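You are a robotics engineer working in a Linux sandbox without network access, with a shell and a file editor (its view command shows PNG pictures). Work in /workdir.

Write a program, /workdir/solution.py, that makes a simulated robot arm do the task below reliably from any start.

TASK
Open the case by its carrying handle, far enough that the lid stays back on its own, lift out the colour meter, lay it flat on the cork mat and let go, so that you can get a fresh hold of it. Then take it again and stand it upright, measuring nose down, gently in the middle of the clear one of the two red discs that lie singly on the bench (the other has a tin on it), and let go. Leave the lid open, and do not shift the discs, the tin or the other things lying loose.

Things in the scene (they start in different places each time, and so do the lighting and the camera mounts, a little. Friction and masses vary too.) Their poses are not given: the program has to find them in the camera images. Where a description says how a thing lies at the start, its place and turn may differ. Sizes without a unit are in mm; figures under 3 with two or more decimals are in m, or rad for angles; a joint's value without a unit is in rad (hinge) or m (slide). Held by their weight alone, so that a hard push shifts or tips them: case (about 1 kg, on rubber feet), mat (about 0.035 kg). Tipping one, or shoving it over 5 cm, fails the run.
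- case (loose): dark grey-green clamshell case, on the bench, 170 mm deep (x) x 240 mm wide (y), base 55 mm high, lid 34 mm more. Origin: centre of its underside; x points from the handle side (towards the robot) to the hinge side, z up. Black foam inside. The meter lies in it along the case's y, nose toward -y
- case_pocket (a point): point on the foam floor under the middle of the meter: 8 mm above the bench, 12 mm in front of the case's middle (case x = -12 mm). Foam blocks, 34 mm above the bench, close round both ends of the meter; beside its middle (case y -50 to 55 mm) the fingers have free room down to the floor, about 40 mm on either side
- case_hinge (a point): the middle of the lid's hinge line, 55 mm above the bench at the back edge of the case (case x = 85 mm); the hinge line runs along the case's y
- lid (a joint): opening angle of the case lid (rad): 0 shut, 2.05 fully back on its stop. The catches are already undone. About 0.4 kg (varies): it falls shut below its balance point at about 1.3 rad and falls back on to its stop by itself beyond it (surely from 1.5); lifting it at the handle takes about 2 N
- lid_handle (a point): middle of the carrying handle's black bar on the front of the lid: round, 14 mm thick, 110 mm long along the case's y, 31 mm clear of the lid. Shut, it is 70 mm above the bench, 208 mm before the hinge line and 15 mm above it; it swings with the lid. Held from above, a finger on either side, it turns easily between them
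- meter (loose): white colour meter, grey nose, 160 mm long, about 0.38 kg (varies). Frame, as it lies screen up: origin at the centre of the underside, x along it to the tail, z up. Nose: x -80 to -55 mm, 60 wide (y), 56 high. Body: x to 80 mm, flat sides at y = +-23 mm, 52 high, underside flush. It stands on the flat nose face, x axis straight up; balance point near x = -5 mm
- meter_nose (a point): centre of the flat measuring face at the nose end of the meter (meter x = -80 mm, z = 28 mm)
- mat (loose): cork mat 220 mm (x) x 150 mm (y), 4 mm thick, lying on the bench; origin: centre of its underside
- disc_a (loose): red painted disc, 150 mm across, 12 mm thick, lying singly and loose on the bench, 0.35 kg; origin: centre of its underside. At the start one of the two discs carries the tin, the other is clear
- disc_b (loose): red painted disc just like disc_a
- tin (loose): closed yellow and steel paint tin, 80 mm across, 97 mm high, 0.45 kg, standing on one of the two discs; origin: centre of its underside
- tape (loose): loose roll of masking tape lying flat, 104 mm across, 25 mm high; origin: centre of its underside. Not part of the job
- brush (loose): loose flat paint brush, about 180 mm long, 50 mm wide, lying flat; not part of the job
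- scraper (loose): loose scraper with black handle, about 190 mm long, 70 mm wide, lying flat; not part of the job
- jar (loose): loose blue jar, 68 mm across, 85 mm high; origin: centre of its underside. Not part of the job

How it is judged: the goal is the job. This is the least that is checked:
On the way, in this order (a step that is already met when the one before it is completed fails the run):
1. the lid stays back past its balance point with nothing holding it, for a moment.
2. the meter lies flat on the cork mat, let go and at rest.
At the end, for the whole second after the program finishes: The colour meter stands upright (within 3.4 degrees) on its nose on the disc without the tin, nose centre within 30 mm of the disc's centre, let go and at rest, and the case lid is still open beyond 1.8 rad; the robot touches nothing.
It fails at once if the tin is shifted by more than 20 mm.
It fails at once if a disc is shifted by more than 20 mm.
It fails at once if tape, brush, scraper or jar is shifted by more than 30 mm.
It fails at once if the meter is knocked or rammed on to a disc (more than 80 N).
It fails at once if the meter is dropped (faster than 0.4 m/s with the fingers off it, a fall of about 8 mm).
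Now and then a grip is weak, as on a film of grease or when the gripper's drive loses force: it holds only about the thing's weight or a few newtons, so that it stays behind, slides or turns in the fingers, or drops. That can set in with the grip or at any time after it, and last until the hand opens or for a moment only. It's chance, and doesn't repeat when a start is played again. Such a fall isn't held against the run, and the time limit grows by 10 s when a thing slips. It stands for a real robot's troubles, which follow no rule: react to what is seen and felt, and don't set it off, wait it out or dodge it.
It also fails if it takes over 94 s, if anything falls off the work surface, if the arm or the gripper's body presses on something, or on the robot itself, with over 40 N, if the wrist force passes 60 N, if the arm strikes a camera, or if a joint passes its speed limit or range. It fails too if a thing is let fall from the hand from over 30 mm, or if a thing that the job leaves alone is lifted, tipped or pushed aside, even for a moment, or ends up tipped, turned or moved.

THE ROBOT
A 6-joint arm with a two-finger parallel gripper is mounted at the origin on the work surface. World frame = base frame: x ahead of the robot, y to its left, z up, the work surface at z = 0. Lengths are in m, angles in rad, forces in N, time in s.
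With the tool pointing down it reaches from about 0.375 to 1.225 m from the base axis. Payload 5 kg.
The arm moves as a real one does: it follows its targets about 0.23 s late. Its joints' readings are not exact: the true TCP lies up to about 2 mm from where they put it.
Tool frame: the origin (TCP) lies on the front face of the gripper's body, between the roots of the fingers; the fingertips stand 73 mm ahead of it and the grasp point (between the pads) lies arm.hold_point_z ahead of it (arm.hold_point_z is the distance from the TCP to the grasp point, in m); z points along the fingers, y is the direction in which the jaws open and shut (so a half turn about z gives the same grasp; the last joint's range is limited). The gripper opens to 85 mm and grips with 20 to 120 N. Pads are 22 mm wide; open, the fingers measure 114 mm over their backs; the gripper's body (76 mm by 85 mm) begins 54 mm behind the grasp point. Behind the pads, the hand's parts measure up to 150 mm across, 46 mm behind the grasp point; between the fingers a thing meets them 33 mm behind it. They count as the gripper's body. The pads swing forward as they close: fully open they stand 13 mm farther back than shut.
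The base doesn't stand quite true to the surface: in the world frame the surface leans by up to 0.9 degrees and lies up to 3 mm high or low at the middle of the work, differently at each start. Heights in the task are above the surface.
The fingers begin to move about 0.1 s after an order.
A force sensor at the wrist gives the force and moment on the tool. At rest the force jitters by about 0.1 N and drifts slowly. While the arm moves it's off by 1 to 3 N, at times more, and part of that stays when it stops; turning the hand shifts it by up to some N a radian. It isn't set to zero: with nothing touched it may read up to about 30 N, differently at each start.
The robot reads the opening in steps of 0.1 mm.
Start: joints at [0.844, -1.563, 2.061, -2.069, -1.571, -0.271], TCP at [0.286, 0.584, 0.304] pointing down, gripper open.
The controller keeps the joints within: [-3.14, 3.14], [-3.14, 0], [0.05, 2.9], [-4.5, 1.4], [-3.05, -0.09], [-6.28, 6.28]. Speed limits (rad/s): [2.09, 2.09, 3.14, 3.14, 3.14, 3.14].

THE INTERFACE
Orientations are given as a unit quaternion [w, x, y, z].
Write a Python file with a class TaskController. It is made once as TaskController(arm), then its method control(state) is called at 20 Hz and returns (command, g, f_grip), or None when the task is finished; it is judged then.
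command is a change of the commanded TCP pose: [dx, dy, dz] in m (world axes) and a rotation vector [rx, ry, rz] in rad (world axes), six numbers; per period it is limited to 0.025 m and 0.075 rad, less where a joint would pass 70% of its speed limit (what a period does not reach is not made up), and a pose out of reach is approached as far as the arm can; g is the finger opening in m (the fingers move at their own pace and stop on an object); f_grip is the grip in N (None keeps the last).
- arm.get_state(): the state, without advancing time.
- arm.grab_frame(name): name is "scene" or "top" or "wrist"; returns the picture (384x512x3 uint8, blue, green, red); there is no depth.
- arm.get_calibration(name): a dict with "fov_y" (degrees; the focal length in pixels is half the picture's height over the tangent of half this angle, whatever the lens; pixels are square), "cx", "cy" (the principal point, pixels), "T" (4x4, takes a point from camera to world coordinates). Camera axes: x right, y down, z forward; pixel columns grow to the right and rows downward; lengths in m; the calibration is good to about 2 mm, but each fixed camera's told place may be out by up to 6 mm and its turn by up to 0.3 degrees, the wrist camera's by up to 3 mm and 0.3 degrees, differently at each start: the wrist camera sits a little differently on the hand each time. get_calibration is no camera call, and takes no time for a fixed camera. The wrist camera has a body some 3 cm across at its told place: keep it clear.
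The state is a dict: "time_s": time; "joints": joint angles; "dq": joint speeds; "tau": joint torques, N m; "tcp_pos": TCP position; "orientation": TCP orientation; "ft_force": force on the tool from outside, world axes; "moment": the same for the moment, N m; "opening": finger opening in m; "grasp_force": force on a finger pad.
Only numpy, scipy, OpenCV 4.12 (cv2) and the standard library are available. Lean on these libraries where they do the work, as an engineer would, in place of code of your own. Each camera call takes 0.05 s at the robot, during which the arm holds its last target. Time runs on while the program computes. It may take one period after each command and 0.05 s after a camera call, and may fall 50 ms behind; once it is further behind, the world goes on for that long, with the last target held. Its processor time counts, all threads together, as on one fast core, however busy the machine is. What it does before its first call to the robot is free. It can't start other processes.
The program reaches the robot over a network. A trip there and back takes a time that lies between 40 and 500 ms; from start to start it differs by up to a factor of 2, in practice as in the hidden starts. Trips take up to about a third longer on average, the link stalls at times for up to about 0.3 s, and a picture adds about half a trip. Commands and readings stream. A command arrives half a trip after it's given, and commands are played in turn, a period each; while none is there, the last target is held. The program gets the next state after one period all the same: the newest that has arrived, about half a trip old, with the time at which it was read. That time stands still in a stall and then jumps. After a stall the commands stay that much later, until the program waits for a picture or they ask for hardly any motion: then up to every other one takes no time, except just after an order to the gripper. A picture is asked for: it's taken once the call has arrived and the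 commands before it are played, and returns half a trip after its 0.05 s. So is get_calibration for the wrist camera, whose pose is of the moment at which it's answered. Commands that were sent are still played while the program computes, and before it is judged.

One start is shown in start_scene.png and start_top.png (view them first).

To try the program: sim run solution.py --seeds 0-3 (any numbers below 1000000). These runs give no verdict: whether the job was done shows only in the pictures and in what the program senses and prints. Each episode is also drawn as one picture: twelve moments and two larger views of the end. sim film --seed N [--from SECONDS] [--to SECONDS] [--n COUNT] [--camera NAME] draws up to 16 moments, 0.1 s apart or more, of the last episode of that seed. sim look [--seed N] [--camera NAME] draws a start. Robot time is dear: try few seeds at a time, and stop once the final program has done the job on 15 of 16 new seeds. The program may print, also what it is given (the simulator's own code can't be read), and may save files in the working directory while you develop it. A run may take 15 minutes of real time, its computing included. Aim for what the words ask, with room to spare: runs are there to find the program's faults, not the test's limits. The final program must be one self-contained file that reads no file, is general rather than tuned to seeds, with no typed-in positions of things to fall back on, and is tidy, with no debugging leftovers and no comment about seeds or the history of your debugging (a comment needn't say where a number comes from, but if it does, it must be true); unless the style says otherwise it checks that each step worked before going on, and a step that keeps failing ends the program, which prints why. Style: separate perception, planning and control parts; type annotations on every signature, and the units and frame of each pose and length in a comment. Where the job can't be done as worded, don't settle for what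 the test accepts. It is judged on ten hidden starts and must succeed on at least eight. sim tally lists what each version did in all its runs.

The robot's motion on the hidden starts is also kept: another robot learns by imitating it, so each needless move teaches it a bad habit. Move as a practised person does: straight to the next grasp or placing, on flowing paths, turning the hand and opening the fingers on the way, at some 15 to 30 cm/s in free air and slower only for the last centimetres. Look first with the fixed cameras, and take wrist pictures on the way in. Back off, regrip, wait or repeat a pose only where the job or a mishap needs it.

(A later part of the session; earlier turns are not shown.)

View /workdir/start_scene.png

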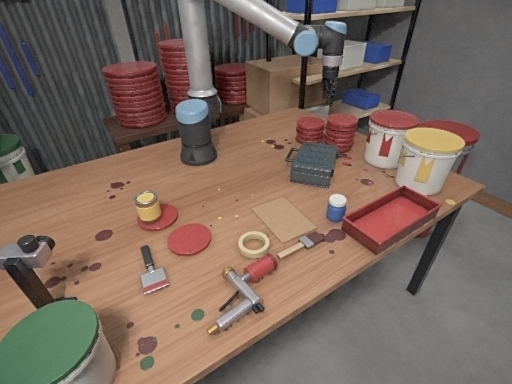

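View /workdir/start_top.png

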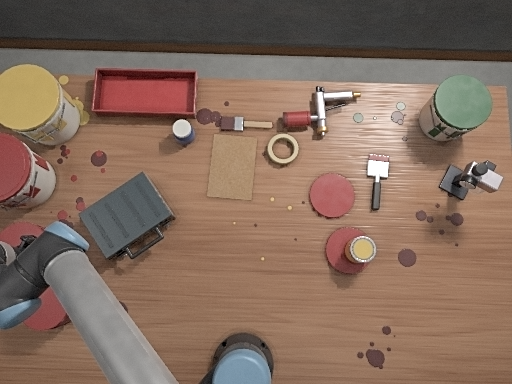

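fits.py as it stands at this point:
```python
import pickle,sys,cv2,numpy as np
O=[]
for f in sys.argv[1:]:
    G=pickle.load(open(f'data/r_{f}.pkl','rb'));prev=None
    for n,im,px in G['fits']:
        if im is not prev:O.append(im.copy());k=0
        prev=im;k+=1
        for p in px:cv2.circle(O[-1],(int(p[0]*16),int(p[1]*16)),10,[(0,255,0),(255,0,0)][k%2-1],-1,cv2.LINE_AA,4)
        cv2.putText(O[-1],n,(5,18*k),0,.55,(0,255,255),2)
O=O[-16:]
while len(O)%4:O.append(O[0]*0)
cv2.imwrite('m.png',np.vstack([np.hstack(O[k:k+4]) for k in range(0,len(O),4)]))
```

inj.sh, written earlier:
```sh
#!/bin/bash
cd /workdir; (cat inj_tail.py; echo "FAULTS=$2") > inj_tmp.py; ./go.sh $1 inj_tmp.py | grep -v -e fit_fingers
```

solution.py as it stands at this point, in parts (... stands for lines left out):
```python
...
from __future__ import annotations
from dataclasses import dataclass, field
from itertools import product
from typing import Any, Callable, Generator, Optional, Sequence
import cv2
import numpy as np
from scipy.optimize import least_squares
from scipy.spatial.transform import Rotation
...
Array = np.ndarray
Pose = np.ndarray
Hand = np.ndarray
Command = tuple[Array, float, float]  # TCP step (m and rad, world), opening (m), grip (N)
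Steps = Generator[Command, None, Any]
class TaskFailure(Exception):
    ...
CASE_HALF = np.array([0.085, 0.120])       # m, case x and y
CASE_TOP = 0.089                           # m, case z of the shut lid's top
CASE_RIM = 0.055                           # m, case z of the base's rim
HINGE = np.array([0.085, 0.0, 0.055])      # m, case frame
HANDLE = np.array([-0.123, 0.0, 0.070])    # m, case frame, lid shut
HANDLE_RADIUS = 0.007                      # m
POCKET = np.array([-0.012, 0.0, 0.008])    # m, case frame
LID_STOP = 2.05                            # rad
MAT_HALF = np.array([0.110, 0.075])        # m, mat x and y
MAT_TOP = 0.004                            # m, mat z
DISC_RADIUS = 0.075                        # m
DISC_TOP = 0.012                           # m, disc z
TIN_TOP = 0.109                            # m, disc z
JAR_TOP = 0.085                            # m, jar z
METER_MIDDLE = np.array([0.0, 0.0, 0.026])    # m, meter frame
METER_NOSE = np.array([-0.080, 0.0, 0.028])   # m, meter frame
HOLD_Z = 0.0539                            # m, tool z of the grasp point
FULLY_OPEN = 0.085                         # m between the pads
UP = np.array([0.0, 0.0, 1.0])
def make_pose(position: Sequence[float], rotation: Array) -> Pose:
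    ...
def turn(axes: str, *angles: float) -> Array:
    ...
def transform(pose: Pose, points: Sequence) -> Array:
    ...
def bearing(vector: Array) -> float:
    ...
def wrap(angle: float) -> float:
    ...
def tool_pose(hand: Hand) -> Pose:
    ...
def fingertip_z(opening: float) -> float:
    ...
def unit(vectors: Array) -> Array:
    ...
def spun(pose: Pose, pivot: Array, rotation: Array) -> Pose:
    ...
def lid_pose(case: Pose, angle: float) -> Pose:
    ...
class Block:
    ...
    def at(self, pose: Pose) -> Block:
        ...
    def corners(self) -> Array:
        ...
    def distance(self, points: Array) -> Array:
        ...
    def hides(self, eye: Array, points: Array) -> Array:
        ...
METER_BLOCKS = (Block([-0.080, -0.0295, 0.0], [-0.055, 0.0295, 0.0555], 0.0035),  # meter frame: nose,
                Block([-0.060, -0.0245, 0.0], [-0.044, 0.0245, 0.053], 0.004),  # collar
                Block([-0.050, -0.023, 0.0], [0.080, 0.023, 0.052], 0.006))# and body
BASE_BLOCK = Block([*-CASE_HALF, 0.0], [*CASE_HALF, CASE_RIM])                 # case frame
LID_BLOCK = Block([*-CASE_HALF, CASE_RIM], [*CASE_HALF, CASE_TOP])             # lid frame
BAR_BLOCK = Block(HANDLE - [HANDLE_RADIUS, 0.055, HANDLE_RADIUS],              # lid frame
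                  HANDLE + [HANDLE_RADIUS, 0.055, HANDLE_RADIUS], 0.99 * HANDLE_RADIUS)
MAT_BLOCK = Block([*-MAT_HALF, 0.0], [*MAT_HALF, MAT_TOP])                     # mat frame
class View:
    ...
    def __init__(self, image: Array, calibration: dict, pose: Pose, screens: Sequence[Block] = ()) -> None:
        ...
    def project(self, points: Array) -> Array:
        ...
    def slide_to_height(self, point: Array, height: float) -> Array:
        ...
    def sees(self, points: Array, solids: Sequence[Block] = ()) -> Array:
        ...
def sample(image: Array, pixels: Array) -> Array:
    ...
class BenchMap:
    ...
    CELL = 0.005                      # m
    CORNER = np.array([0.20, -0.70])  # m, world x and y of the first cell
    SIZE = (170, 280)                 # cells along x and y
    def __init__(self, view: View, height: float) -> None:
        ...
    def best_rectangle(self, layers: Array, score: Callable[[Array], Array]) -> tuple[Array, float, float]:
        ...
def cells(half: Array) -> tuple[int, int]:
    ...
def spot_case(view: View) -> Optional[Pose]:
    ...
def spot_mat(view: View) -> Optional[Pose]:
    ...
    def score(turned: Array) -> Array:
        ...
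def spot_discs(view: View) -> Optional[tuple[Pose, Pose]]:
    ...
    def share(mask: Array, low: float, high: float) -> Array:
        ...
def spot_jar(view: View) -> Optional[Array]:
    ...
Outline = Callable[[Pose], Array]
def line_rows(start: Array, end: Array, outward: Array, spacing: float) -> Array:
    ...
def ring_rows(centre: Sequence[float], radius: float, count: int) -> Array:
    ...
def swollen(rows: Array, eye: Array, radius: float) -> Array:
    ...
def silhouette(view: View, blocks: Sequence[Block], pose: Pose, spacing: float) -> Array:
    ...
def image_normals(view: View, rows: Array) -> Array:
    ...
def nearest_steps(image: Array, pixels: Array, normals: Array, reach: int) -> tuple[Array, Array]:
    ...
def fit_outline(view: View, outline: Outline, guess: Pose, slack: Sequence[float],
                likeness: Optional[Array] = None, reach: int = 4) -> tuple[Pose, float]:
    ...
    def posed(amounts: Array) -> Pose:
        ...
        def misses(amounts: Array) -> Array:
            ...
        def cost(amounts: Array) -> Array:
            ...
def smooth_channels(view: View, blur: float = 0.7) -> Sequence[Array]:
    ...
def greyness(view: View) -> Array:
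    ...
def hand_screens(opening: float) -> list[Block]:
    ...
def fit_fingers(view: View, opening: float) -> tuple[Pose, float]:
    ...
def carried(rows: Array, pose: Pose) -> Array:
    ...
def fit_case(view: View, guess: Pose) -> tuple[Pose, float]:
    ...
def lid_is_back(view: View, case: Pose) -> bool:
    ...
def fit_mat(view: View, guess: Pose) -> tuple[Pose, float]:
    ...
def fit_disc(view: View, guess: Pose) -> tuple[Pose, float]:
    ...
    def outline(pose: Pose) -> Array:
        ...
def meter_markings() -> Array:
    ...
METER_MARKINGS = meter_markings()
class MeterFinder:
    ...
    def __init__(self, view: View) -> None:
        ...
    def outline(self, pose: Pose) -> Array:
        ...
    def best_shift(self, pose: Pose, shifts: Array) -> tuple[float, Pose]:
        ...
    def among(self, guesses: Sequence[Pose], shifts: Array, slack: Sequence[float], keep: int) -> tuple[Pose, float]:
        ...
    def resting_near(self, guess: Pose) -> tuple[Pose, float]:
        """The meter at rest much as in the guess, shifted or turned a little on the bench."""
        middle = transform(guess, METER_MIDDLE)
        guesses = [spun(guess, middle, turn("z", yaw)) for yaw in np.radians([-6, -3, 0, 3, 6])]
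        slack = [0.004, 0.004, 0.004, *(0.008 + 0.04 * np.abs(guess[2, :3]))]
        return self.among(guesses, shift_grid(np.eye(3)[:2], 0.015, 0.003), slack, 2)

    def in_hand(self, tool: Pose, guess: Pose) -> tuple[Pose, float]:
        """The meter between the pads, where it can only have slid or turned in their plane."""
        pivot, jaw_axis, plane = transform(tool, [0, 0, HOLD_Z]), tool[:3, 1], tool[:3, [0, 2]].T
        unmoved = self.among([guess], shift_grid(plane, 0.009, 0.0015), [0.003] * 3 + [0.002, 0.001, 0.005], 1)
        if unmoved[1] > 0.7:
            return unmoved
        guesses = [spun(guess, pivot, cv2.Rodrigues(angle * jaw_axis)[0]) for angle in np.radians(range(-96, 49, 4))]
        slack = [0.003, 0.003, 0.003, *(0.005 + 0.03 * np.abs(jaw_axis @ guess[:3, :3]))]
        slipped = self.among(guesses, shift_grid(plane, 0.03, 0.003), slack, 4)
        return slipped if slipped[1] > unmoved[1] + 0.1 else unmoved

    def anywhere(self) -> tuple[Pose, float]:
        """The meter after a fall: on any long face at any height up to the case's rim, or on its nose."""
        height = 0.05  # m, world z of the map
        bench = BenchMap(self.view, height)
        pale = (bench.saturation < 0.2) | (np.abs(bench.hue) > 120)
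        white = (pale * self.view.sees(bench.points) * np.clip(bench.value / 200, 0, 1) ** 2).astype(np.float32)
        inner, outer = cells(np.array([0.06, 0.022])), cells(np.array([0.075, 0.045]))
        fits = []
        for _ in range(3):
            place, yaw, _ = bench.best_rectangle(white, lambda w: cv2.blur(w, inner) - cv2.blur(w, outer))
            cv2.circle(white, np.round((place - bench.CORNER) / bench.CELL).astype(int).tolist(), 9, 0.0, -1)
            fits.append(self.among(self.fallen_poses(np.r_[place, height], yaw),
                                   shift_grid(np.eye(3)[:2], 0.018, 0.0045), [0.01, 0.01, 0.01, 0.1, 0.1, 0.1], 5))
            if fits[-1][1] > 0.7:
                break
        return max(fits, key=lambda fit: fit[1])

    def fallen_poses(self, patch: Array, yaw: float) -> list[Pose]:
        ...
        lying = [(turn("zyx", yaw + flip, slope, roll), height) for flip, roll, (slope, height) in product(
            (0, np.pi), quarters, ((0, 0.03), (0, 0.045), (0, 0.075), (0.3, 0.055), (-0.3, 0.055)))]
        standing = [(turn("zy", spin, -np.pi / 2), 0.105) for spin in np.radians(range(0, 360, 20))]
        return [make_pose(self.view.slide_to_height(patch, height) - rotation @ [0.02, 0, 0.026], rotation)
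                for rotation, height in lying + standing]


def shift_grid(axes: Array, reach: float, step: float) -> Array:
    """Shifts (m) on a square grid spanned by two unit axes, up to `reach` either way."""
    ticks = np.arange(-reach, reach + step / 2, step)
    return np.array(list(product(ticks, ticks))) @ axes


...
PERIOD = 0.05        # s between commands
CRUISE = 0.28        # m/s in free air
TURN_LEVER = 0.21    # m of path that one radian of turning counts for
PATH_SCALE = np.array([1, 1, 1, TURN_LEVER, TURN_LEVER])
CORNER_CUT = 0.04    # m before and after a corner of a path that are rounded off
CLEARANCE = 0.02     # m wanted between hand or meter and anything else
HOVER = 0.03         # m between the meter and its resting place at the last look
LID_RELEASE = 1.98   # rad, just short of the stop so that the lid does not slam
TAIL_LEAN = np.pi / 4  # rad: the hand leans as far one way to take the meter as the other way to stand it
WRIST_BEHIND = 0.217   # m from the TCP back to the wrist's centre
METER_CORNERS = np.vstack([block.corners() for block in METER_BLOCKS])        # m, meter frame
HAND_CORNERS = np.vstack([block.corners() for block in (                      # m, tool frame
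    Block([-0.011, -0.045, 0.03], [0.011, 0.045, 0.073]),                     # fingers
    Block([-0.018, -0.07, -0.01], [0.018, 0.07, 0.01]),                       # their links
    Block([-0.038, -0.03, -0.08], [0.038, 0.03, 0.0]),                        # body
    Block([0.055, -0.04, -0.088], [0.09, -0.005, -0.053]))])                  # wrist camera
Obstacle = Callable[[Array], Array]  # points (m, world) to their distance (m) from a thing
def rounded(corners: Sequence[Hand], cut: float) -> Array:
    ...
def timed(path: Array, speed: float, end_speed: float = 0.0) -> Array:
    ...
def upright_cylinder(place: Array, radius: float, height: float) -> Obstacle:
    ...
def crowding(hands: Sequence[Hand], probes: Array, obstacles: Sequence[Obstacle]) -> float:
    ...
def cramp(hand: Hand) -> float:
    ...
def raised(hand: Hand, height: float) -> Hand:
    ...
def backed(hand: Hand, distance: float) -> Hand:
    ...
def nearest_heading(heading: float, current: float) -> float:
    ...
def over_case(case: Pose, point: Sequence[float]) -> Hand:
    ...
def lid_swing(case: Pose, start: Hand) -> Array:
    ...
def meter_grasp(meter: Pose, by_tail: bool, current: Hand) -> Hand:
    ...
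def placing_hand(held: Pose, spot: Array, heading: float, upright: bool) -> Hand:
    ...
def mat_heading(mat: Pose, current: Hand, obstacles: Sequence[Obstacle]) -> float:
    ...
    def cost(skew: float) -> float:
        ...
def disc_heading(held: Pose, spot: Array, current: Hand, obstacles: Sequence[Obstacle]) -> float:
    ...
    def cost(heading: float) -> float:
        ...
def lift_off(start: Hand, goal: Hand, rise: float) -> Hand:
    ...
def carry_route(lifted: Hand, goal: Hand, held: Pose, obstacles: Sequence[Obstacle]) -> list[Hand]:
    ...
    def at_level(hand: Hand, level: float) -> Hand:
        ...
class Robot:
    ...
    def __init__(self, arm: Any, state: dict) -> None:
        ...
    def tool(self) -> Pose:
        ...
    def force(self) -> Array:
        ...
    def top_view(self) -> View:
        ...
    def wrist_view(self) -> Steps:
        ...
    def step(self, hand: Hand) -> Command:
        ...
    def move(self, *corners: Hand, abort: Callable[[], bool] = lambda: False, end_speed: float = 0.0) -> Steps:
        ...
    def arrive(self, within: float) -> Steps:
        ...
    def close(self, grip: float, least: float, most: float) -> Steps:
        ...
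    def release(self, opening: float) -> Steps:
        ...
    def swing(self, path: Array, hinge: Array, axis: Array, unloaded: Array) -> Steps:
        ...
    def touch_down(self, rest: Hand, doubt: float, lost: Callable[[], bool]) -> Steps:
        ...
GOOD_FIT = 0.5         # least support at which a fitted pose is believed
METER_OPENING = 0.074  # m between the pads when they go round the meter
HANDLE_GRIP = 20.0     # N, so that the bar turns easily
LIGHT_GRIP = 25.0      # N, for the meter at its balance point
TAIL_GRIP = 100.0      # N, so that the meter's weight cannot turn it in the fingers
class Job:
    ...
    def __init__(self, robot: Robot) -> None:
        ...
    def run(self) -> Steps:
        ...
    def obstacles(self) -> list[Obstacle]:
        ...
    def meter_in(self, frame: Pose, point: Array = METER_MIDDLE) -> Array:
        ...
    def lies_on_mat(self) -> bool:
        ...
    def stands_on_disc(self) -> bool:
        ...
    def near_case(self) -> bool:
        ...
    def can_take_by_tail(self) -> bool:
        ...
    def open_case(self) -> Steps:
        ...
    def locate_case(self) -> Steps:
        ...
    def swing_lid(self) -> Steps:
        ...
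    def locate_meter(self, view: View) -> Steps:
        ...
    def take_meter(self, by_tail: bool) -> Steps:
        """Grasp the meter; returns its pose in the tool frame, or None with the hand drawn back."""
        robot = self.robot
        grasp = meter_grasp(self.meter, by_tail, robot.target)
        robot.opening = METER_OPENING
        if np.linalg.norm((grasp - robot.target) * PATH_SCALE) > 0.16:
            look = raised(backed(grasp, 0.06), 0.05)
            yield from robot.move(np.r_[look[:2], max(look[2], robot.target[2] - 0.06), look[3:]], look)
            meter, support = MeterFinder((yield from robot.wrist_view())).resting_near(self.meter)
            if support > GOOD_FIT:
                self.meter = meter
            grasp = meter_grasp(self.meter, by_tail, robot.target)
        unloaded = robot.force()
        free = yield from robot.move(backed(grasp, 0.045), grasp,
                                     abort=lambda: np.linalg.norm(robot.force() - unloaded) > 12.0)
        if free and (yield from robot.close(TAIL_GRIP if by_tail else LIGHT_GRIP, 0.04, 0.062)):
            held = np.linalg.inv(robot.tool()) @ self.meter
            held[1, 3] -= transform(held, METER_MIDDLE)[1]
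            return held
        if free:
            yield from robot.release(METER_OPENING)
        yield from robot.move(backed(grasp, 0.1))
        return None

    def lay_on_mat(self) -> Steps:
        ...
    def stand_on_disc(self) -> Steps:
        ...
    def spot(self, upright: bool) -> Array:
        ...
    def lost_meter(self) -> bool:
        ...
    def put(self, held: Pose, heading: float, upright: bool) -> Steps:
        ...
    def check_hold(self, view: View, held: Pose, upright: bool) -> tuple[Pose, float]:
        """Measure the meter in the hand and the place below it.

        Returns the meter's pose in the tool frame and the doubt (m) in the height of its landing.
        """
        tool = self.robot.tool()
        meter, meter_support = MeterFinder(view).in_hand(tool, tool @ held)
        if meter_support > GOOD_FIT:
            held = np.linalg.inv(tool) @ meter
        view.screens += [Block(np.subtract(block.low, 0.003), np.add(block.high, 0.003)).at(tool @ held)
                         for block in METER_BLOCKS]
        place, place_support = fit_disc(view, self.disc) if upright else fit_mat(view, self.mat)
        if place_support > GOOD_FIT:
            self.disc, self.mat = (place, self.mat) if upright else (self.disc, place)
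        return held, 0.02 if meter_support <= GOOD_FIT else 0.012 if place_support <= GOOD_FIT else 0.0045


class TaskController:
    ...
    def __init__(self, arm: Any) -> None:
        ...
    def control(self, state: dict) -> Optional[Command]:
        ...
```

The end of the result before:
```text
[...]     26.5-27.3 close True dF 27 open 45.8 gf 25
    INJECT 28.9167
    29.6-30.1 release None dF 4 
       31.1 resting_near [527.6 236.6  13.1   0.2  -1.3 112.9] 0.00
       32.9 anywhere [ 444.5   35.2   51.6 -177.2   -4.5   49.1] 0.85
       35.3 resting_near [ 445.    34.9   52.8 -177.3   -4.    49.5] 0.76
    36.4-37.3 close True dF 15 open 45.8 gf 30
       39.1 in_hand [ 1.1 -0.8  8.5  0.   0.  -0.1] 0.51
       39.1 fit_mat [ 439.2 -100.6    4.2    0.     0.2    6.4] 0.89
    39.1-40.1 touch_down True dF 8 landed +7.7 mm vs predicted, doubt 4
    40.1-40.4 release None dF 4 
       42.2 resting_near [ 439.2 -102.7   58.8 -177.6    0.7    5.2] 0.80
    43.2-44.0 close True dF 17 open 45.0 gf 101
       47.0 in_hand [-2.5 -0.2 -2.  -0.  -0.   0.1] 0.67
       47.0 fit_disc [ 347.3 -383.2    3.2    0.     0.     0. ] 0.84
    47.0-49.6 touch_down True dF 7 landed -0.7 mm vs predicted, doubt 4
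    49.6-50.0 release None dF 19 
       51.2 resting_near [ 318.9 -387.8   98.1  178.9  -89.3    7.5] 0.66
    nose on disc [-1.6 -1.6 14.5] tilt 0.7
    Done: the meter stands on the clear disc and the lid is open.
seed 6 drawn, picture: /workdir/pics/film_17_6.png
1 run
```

```bash
cd /workdir; cp data/r_576765.pkl keep/r_inj6.pkl; python3 fits.py 576765
```

View /workdir/m.png

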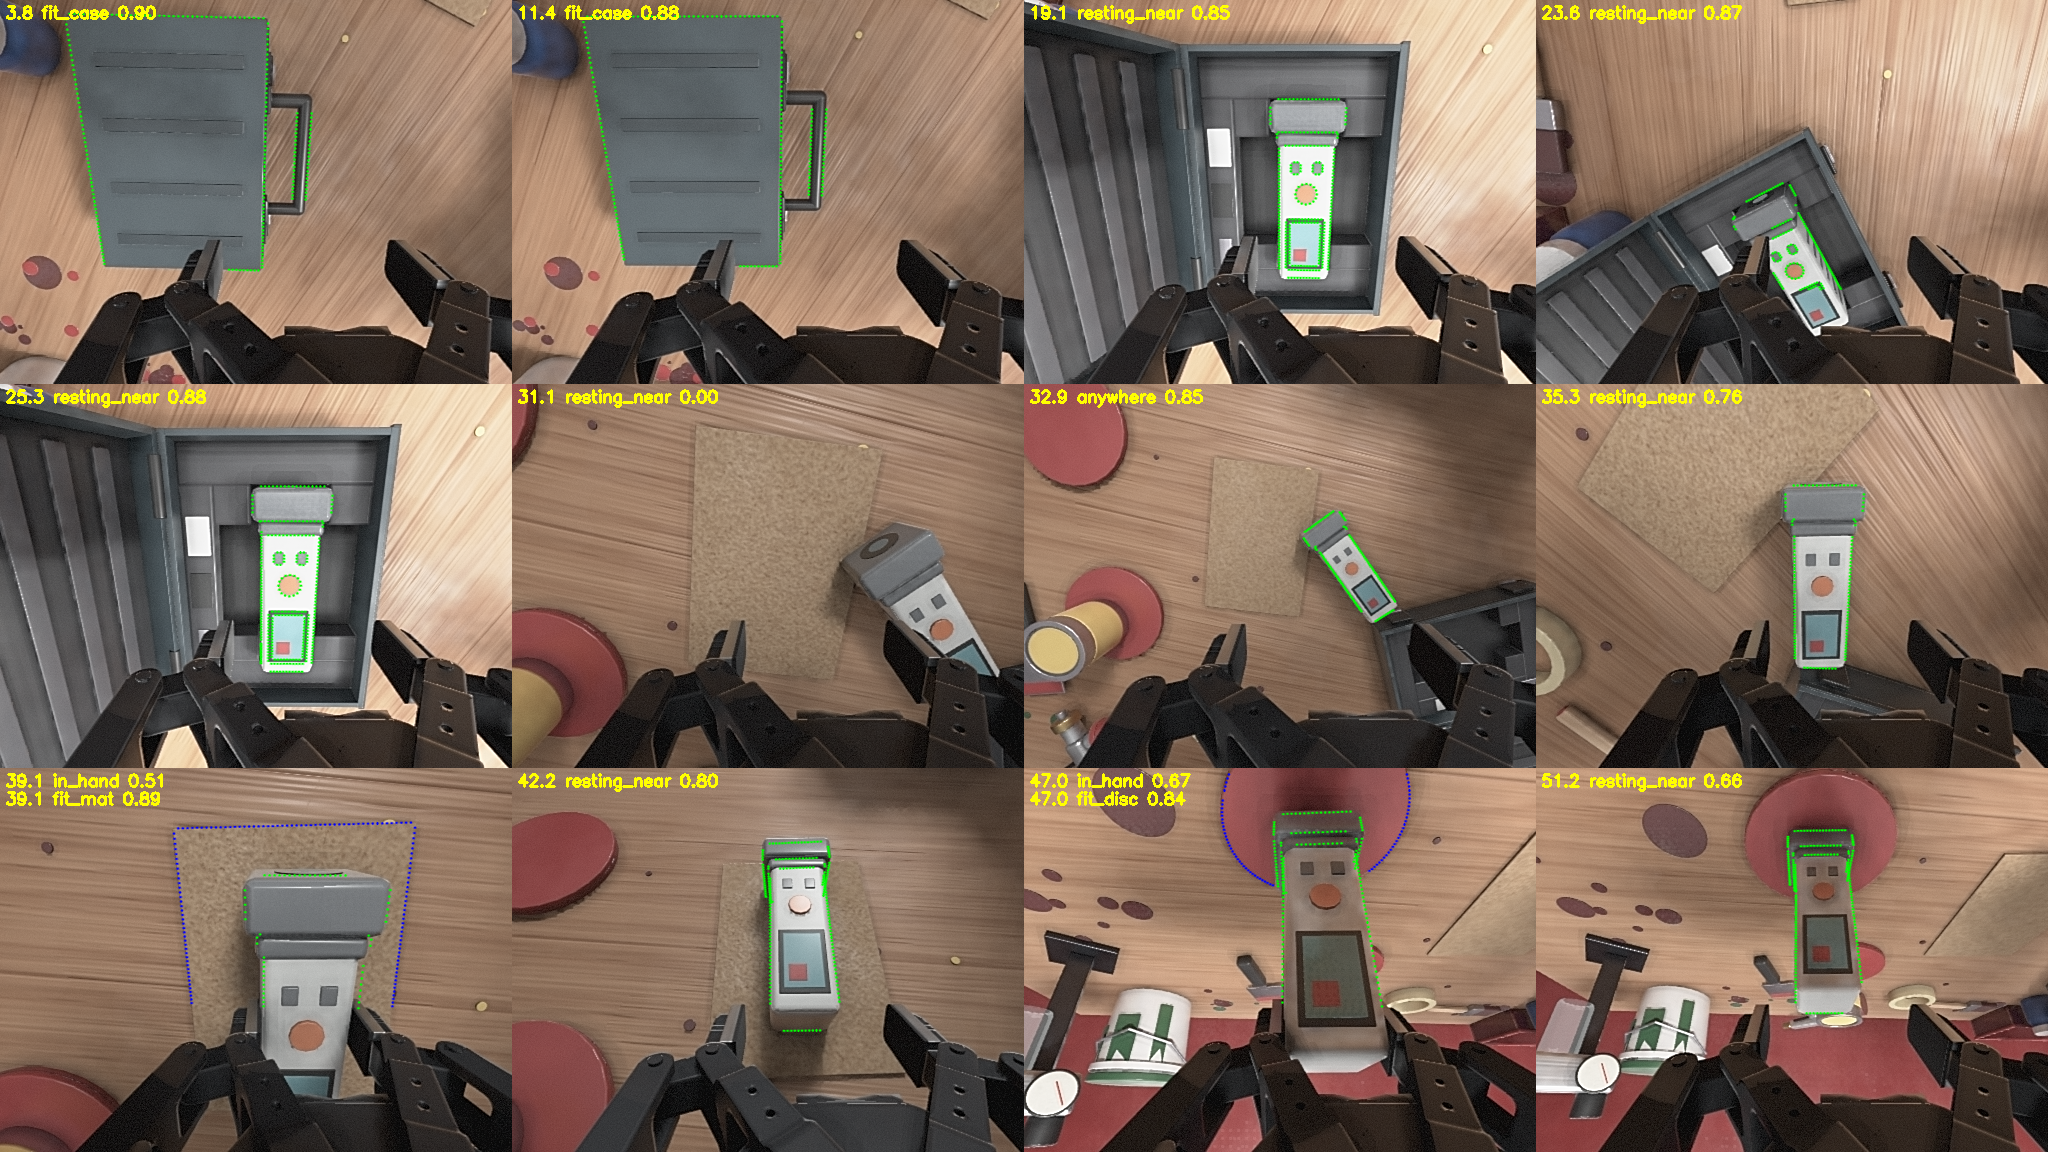

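```bash
cd /workdir; python3 - <<'E'
exec(open('ed.py').read())
rep('''    def in_hand(self''','''    def on_any_face(self, guess: Pose) -> tuple[Pose, float]:
        """The meter close to the guess, rolled on to whichever long face explains the most edges."""
        def evidence(fit: tuple[Pose, float]) -> float:
            return (fit[1] - 0.45) * len(self.outline(fit[0]))

        shifts, slack = shift_grid(np.eye(3)[:2], 0.012, 0.003), [0.006] * 3 + [0.05] * 3
        rolled = [guess @ spun(np.eye(4), METER_MIDDLE, turn("x", k * np.pi / 2)) for k in range(4)]
        return max((self.among([pose, squared(pose)], shifts, slack, 2) for pose in rolled), key=evidence)

    def in_hand(self''')
between("            fits.append(self.among(self.fallen","            if fits[-1]",'''            rough, _ = self.among(self.fallen_poses(np.r_[place, height], yaw),
                                  shift_grid(np.eye(3)[:2], 0.018, 0.0045), [0.01] * 3 + [0.1] * 3, 5)
            fits.append(self.on_any_face(rough))
''')
rep('''def shift_grid''','''def squared(meter: Pose) -> Pose:
    """The meter's pose (world) tipped about its middle so that its most nearly level face is level."""
    axis = np.argmax(np.abs(meter[2, :3]))
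    tip = np.cross(np.sign(meter[2, axis]) * meter[:3, axis], UP)
    return spun(meter, transform(meter, METER_MIDDLE), cv2.Rodrigues(tip)[0])


def shift_grid''')
rep("MeterFinder((yield from robot.wrist_view())).resting_near(self.meter)","MeterFinder((yield from robot.wrist_view())).on_any_face(self.meter)")
rep("        return held, 0.02 if meter_support <= GOOD_FIT else 0.012 if place_support <= GOOD_FIT else 0.0045",'''        if meter_support <= GOOD_FIT:
            return held, 0.02
        screen_shows = (view.eye - meter[:3, 3]) @ meter[:3, 2] > 0.08
        return held, 0.0045 if screen_shows and min(meter_support, place_support) > 0.6 else 0.012''')
save()
E
cat > reg2.py <<'E'
__name__='x';exec(open('reg.py').read())
import time
for f in sys.argv[1:]:
    G,V,T=load(f)
    for v,w in zip(V,G['views']):
        t=time.time();m,s=MeterFinder(v).anywhere();print(f,round(w[0],1),show(m),round(s,2),len(MeterFinder(v).outline(m)),round(time.time()-t,2))
E
python3 reg2.py inj6 257366 && ./inj.sh 7 "[(3,14,2,.046)]" && ./inj.sh 8 "[(3,26,7,.055)]"
```

```text
Traceback (most recent call last):
  File "/workdir/reg2.py", line 1, in <module>
    __name__='x';exec(open('reg.py').read())
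                 ~~~~^^^^^^^^^^^^^^^^^^^^^^^
  File "<string>", line 1, in <module>
  File "<string>", line 113, in <module>
AttributeError: 'NoneType' object has no attribute '__dict__'. Did you mean: '__dir__'?
```

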